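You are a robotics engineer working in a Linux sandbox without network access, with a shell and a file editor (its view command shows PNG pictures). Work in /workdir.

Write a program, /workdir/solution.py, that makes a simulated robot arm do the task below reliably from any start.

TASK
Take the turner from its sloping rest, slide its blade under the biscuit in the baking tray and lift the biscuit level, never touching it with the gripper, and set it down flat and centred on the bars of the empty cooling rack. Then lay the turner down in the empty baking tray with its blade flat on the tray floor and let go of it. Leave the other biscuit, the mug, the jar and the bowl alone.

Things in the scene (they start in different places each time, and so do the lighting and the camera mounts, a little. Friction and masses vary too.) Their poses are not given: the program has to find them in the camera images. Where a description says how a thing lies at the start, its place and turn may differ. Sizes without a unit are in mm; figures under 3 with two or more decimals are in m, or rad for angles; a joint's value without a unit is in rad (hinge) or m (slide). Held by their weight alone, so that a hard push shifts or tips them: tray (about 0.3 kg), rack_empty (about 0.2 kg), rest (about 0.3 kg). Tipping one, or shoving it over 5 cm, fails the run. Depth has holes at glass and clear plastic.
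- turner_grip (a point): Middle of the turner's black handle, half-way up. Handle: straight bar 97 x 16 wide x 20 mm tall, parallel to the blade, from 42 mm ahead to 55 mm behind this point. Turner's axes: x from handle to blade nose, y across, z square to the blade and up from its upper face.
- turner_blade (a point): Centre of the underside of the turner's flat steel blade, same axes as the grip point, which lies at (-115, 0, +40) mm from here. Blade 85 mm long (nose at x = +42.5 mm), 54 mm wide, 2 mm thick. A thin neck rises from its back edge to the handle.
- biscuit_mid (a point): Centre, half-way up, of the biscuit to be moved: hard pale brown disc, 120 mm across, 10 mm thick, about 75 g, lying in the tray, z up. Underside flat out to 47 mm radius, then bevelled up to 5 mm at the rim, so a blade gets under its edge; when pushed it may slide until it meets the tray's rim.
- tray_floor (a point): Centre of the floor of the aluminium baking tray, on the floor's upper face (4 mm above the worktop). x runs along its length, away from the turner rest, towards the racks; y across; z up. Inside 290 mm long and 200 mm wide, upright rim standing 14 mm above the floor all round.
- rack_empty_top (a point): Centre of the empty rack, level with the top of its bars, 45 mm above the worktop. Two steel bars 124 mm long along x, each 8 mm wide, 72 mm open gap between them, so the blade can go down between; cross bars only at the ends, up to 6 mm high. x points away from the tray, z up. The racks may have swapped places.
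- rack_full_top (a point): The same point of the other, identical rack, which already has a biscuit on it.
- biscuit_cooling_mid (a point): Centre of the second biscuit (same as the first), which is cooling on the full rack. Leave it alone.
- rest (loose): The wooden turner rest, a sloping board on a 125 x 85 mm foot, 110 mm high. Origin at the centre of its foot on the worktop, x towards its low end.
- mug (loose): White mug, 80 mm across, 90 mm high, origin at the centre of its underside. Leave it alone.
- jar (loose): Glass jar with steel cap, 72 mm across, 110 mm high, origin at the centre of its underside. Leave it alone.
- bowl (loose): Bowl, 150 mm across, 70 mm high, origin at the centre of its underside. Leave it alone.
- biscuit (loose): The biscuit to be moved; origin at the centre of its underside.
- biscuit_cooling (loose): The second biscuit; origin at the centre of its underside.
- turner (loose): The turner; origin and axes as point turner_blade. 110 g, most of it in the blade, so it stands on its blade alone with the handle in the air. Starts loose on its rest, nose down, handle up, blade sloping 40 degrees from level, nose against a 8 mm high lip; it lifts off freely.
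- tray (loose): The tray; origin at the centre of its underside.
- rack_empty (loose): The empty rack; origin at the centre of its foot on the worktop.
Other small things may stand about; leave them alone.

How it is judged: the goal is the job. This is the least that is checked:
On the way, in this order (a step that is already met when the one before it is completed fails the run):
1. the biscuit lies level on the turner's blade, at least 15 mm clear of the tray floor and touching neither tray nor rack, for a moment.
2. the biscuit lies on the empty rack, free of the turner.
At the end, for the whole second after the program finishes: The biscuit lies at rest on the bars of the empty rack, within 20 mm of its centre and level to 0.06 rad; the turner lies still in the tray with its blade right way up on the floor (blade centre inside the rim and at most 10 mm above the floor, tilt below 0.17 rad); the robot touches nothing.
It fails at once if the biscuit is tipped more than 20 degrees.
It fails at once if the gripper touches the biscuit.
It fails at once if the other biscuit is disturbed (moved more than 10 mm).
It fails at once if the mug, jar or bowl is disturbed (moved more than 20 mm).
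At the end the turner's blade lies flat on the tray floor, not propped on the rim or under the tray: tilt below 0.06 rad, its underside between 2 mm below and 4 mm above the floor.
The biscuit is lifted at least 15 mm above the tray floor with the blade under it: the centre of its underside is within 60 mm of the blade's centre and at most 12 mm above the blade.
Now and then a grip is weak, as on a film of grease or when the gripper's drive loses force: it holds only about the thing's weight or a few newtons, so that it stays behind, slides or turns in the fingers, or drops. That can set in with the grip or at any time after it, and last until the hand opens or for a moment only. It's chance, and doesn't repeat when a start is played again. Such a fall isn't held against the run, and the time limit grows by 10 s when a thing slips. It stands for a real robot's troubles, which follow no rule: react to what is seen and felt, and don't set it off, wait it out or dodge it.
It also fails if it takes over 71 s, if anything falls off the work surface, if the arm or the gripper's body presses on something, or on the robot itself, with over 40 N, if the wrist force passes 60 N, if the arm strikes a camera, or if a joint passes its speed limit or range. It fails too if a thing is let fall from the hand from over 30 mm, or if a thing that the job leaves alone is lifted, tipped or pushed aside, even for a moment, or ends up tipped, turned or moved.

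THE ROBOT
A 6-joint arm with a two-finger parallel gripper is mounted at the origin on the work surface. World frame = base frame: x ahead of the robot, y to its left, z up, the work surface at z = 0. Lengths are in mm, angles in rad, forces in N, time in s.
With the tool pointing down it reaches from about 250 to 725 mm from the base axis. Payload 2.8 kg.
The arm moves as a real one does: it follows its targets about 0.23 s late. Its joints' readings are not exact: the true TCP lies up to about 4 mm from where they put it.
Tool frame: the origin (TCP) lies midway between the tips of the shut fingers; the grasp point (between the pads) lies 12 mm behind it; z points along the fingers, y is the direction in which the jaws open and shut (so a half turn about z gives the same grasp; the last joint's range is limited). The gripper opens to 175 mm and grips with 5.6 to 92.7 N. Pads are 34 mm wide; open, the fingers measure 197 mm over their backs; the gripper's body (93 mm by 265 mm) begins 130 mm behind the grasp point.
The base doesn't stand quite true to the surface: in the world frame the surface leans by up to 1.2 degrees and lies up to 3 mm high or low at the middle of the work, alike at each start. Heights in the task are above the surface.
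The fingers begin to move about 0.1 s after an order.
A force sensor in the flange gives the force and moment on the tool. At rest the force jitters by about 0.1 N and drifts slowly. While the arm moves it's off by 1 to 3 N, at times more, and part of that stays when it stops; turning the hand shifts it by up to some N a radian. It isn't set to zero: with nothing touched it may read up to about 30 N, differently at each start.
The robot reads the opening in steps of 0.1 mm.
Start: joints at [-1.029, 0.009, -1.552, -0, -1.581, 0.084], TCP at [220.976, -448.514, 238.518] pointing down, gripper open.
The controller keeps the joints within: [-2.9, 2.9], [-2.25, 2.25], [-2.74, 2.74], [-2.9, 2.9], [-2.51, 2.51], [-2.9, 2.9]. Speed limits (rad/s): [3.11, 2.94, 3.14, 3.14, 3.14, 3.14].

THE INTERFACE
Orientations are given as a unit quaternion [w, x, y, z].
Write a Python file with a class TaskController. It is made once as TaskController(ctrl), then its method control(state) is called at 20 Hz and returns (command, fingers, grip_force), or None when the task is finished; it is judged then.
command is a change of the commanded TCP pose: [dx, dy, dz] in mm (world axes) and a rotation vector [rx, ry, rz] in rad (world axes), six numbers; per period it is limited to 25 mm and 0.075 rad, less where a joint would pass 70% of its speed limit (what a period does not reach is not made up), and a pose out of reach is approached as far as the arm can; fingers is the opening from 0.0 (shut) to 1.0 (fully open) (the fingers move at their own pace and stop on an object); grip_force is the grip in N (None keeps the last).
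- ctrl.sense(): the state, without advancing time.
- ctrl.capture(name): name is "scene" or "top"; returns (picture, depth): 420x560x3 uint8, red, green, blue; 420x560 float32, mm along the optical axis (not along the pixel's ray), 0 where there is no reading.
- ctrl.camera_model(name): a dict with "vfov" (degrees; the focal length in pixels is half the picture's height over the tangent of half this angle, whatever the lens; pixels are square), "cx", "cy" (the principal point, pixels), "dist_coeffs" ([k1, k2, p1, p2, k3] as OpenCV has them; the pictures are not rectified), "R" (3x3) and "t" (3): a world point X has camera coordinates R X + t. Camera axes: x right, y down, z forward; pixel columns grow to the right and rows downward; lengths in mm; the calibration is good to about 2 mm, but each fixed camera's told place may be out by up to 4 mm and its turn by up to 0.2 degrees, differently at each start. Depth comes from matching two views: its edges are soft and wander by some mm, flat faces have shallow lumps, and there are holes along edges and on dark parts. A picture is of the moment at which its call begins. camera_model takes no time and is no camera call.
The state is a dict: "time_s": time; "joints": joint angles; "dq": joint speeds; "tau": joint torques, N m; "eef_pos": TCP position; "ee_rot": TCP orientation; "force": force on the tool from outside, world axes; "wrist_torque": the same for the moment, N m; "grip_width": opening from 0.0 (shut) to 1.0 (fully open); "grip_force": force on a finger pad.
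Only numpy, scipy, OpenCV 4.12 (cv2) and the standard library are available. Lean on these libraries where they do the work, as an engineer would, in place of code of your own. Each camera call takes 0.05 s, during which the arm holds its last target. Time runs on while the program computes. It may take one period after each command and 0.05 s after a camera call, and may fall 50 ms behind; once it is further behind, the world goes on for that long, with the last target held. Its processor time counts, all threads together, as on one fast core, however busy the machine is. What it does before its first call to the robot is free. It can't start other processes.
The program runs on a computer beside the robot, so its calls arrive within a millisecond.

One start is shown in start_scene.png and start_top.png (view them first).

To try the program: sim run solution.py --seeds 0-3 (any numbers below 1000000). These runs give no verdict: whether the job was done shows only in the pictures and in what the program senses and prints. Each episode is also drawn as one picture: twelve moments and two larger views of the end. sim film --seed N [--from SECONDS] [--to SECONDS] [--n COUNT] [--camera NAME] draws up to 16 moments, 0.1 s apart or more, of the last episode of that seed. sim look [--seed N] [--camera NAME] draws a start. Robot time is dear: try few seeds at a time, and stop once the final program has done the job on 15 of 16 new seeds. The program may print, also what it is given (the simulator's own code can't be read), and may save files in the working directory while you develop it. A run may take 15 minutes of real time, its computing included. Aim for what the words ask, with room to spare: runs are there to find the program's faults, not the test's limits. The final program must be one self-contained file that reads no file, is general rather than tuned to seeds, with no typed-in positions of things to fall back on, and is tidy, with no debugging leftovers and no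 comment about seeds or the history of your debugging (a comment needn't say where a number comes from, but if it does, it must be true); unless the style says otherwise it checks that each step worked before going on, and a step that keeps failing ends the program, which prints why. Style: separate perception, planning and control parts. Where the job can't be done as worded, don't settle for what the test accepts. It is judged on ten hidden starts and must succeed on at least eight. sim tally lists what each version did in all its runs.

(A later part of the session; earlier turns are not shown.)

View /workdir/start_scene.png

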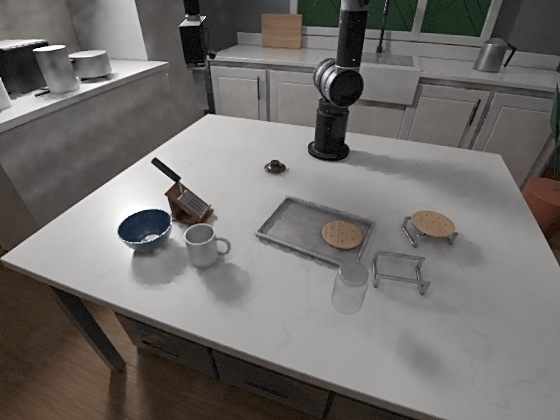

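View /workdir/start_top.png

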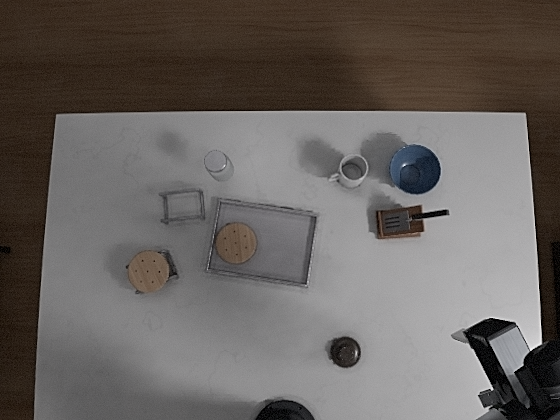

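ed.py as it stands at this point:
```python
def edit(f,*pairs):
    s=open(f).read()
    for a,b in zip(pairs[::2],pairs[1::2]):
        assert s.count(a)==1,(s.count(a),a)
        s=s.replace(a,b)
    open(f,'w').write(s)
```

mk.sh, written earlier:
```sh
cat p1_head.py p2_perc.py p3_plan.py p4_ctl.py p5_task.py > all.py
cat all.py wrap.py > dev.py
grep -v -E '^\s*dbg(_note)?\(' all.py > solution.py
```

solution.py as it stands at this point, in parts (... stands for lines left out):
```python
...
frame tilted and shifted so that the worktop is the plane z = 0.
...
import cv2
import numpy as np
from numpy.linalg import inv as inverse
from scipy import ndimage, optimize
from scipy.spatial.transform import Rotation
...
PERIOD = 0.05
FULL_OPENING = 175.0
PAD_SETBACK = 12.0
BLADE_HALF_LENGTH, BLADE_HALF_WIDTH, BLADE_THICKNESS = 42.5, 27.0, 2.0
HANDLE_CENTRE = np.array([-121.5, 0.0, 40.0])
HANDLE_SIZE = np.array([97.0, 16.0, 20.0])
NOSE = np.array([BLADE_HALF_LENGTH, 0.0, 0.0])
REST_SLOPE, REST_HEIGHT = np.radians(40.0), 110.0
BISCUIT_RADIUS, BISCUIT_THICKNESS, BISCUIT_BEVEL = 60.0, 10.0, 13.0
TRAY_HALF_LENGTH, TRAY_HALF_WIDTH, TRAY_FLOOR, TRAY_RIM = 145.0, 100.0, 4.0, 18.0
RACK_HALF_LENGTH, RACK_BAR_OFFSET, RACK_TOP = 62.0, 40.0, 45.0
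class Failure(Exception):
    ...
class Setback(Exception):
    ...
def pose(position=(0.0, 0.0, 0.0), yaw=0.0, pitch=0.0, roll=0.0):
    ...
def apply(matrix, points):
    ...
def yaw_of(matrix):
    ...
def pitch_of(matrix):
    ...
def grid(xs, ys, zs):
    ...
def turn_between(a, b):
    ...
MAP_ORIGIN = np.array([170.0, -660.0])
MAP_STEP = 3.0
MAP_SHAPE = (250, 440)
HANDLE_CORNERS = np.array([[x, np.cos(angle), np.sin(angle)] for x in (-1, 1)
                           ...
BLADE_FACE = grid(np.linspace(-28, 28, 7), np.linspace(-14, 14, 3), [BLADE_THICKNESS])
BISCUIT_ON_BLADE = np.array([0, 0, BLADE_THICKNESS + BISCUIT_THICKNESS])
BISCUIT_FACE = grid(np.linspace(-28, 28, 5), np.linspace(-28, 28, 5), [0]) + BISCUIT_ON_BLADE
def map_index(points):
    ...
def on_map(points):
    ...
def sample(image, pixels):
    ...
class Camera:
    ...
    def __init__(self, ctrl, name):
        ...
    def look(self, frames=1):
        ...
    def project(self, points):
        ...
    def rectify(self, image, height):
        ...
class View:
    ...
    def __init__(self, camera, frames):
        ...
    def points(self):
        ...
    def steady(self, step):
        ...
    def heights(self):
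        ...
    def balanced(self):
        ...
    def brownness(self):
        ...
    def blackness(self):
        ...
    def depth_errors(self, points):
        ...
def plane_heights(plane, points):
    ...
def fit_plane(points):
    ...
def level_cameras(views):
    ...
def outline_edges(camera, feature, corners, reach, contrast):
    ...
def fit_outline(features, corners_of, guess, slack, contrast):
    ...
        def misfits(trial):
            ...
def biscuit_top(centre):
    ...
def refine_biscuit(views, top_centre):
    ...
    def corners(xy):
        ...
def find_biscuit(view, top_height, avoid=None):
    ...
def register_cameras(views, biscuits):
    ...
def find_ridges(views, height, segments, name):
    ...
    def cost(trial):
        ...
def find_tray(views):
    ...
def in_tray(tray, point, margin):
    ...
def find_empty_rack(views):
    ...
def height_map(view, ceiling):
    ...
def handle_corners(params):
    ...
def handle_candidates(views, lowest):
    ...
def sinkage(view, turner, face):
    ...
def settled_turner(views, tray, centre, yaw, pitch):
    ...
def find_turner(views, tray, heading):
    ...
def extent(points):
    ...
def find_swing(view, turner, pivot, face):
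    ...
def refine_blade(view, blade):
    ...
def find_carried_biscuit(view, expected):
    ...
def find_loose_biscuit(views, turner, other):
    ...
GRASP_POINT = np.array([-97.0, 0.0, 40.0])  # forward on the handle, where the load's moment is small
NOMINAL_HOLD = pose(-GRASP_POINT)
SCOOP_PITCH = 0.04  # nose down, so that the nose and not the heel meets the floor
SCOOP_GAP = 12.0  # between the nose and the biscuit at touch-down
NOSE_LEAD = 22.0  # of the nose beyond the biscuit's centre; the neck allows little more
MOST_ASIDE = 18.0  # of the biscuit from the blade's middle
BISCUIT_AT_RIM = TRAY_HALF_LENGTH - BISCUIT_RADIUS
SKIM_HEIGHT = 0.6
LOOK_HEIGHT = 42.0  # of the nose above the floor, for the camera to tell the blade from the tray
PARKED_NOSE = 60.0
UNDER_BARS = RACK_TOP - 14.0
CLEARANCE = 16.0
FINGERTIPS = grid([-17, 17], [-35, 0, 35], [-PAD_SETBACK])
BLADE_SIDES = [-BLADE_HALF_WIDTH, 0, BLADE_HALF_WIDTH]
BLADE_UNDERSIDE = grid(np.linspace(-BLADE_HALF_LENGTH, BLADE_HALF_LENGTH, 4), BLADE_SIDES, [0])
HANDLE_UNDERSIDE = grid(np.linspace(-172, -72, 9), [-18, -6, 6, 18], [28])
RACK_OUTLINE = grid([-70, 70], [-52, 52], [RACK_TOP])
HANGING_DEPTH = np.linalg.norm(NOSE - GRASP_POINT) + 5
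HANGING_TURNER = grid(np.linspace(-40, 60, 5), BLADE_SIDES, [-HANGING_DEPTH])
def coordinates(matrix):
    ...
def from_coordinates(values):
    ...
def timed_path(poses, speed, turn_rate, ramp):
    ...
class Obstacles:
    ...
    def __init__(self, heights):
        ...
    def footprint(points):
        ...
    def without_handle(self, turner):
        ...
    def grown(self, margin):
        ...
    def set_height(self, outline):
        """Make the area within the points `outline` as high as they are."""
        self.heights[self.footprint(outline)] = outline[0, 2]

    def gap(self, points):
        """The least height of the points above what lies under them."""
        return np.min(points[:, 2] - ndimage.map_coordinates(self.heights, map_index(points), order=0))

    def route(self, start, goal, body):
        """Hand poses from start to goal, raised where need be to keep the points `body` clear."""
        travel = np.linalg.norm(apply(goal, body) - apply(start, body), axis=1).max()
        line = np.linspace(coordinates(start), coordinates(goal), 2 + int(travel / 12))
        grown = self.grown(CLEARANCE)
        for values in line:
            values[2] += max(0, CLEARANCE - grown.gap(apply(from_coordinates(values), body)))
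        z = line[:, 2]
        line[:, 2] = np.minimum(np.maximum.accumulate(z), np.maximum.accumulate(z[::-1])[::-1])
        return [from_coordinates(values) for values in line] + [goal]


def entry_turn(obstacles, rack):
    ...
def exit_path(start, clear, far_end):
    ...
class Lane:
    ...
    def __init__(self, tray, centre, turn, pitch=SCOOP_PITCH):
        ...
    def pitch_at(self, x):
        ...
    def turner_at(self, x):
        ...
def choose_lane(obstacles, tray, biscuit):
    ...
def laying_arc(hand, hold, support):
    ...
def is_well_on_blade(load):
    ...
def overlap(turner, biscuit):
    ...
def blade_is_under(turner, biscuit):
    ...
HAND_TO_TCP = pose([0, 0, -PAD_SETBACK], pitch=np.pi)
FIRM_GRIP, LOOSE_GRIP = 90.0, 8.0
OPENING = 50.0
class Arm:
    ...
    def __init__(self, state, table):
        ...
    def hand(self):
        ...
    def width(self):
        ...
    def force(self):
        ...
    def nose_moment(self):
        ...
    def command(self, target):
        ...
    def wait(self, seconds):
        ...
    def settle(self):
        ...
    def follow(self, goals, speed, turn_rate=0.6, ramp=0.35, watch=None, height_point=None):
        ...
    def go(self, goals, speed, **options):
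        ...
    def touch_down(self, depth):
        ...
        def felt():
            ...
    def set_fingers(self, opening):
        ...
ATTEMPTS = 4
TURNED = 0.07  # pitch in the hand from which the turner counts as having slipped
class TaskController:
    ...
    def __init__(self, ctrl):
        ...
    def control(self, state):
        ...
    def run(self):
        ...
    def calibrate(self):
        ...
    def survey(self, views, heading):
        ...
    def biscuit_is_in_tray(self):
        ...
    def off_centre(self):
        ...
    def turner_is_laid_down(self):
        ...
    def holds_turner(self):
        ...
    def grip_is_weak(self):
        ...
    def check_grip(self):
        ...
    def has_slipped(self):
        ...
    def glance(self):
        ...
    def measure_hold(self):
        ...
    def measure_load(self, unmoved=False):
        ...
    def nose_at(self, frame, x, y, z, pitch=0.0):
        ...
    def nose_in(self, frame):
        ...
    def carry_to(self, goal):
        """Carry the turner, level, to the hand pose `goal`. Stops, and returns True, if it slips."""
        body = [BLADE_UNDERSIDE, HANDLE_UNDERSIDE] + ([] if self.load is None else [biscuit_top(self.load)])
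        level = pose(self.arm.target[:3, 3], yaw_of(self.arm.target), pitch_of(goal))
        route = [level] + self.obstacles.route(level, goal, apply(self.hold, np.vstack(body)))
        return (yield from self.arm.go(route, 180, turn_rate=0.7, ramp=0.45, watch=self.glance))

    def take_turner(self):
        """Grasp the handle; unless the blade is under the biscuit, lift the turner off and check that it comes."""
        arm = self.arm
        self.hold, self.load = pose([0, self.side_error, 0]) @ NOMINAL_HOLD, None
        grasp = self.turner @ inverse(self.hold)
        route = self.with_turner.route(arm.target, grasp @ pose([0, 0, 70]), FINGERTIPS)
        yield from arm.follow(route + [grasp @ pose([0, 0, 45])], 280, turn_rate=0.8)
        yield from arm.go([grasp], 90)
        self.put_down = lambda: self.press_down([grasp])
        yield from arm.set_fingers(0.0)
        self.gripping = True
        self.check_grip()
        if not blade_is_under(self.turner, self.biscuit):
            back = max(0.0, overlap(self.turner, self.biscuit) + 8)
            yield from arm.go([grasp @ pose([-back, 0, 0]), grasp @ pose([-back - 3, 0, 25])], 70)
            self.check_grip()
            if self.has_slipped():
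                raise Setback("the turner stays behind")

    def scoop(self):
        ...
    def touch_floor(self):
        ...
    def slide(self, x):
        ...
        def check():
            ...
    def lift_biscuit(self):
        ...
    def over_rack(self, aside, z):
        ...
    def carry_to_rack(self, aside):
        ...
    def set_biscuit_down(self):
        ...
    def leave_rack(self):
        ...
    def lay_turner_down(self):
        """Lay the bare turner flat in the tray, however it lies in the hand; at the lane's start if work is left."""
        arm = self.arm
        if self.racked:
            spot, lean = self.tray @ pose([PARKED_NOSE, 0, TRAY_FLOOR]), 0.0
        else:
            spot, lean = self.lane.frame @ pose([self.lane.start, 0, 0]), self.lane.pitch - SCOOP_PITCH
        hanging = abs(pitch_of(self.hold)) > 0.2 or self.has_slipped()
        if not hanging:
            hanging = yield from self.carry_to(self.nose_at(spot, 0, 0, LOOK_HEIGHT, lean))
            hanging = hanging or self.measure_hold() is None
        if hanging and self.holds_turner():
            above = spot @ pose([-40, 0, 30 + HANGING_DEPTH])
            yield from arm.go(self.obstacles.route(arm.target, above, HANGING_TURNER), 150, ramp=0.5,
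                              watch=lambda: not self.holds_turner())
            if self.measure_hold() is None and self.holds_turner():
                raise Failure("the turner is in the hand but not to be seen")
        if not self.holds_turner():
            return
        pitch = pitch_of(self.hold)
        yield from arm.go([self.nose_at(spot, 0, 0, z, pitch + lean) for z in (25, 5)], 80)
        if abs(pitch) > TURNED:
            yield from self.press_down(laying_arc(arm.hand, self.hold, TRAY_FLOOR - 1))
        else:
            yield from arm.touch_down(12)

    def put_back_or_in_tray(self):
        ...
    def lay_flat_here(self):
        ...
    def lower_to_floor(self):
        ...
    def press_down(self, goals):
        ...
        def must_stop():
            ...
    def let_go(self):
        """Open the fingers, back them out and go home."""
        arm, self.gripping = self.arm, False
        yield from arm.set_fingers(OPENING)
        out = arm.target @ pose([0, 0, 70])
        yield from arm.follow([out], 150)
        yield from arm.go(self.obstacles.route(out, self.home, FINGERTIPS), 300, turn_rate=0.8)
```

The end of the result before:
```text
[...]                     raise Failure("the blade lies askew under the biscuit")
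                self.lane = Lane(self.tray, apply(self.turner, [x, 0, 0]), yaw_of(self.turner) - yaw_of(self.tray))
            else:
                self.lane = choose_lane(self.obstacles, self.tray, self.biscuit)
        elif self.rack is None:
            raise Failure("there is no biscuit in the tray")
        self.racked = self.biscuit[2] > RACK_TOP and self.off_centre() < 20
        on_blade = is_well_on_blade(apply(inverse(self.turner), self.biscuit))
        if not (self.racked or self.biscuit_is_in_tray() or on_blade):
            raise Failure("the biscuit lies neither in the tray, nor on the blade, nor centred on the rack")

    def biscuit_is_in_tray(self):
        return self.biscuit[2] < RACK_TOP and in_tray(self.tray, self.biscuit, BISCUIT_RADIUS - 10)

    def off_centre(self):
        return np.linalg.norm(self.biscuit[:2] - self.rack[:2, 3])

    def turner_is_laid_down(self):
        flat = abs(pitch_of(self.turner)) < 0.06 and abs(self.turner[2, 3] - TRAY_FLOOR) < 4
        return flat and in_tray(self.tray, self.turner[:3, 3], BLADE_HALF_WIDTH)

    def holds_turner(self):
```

```bash
cd /workdir && cat > dd.py <<'E'
import sys,subprocess,cv2,numpy as np
seed=sys.argv[1]; cam=sys.argv[2]; x0,y0,x1,y1=map(int,sys.argv[3:7]); ts=sys.argv[7:]
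rows=[]
for t in ts:
    o=subprocess.run(f"sim film --seed {seed} --from 0 --to {t} --n 2 --camera {cam}",shell=True,capture_output=True,text=True).stdout
    im=cv2.imread(o.split('picture:')[1].split()[0]); h,w=im.shape[:2]
    a,b=im[:,:w//2],im[:,w//2:]
    d=np.clip(128+2*(b.astype(int)-a),0,255).astype(np.uint8)
    col=np.vstack([cv2.resize(z[y0:y1,x0:x1],None,fx=3,fy=3,interpolation=cv2.INTER_CUBIC) for z in (b,d)])
    cv2.putText(col,t,(5,20),0,.7,(0,0,255),2); rows.append(col)
cv2.imwrite('f.png',np.hstack(rows))
E
python3 dd.py 1003 top 350 150 490 300 0.1 6.7 9 70
```

View /workdir/f.png

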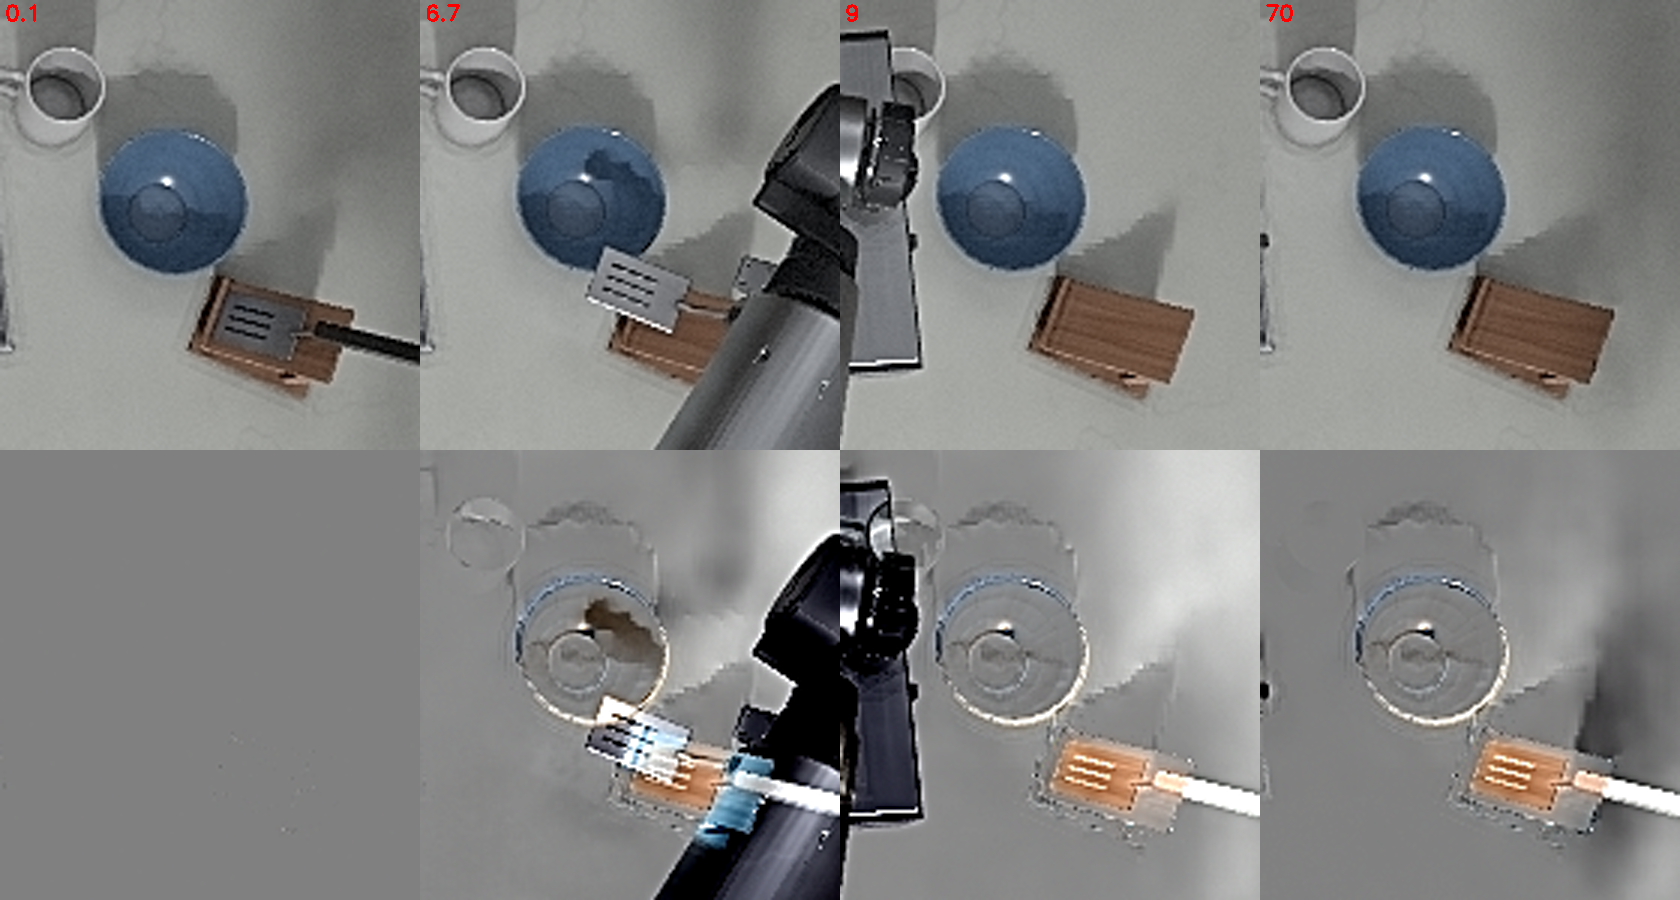

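```bash
cd /workdir && python3 - <<'E'
from ed import edit
edit('p3_plan.py','''    def route(self, start, goal, body):
        """Hand poses from start to goal, raised where need be to keep the points `body` clear."""
        travel = np.linalg.norm(apply(goal, body) - apply(start, body), axis=1).max()
        line = np.linspace(coordinates(start), coordinates(goal), 2 + int(travel / 12))
''','''    def route(self, poses, body):
        """Hand poses along the way through `poses`, raised where need be to keep the points `body` clear."""
        legs = []
        for start, goal in zip(poses, poses[1:]):
            travel = np.linalg.norm(apply(goal, body) - apply(start, body), axis=1).max()
            legs.append(np.linspace(coordinates(start), coordinates(goal), 2 + int(travel / 12)))
        line = np.vstack(legs)
''','''for values in line] + [goal]''','''for values in line] + [poses[-1]]''')
edit('p5_task.py','[level] + self.obstacles.route(level, goal, apply','self.obstacles.route([self.arm.target, level, goal], apply',
'route(arm.target, grasp @ pose([0, 0, 70]), FINGERTIPS)','route([arm.target, grasp @ pose([0, 0, 70])], FINGERTIPS)',
'route(arm.target, above, HANGING_TURNER)','route([arm.target, above], HANGING_TURNER)',
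'route(out, self.home, FINGERTIPS)','route([out, self.home], FINGERTIPS)')
E
sh mk.sh; grep -n "\.route(" solution.py; awk 'length>120' solution.py; sim run solution.py --seeds 1003; sim tally | tail -2
```

```text
983:        route = self.obstacles.route([self.arm.target, level, goal], apply(self.hold, np.vstack(body)))
991:        route = self.with_turner.route([arm.target, grasp @ pose([0, 0, 70])], FINGERTIPS)
1130:            yield from arm.go(self.obstacles.route([arm.target, above], HANGING_TURNER), 150, ramp=0.5,
1182:        yield from arm.go(self.obstacles.route([out, self.home], FINGERTIPS), 300, turn_rate=0.8)
seed 1003: ran (43.73 s, 0.72 s of it while the program computed)
  peaks (forces smoothed over 0.04 s; joint_speed as a share of its limit): {'wrist_N': 9.08, 'joint_speed': 0.47}
  printed:
    Setback at 4.8 s: the turner is not between the fingers.
    Done: the biscuit lies 1 mm from the rack's centre, and the turner flat in the tray.
seed 1003 drawn, picture: /workdir/pics/film_77_1003.png
1 run
version 24, dev.py: 3 runs, on seeds 106,240,1003; peak wrist force 13 N, highest fall 0 mm, largest shift of a thing to be left alone 4 mm
version 25, solution.py as it stands: 1 runs, on seeds 1003; peak wrist force 9 N, highest fall 0 mm, largest shift of a thing to be left alone 2 mm
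```

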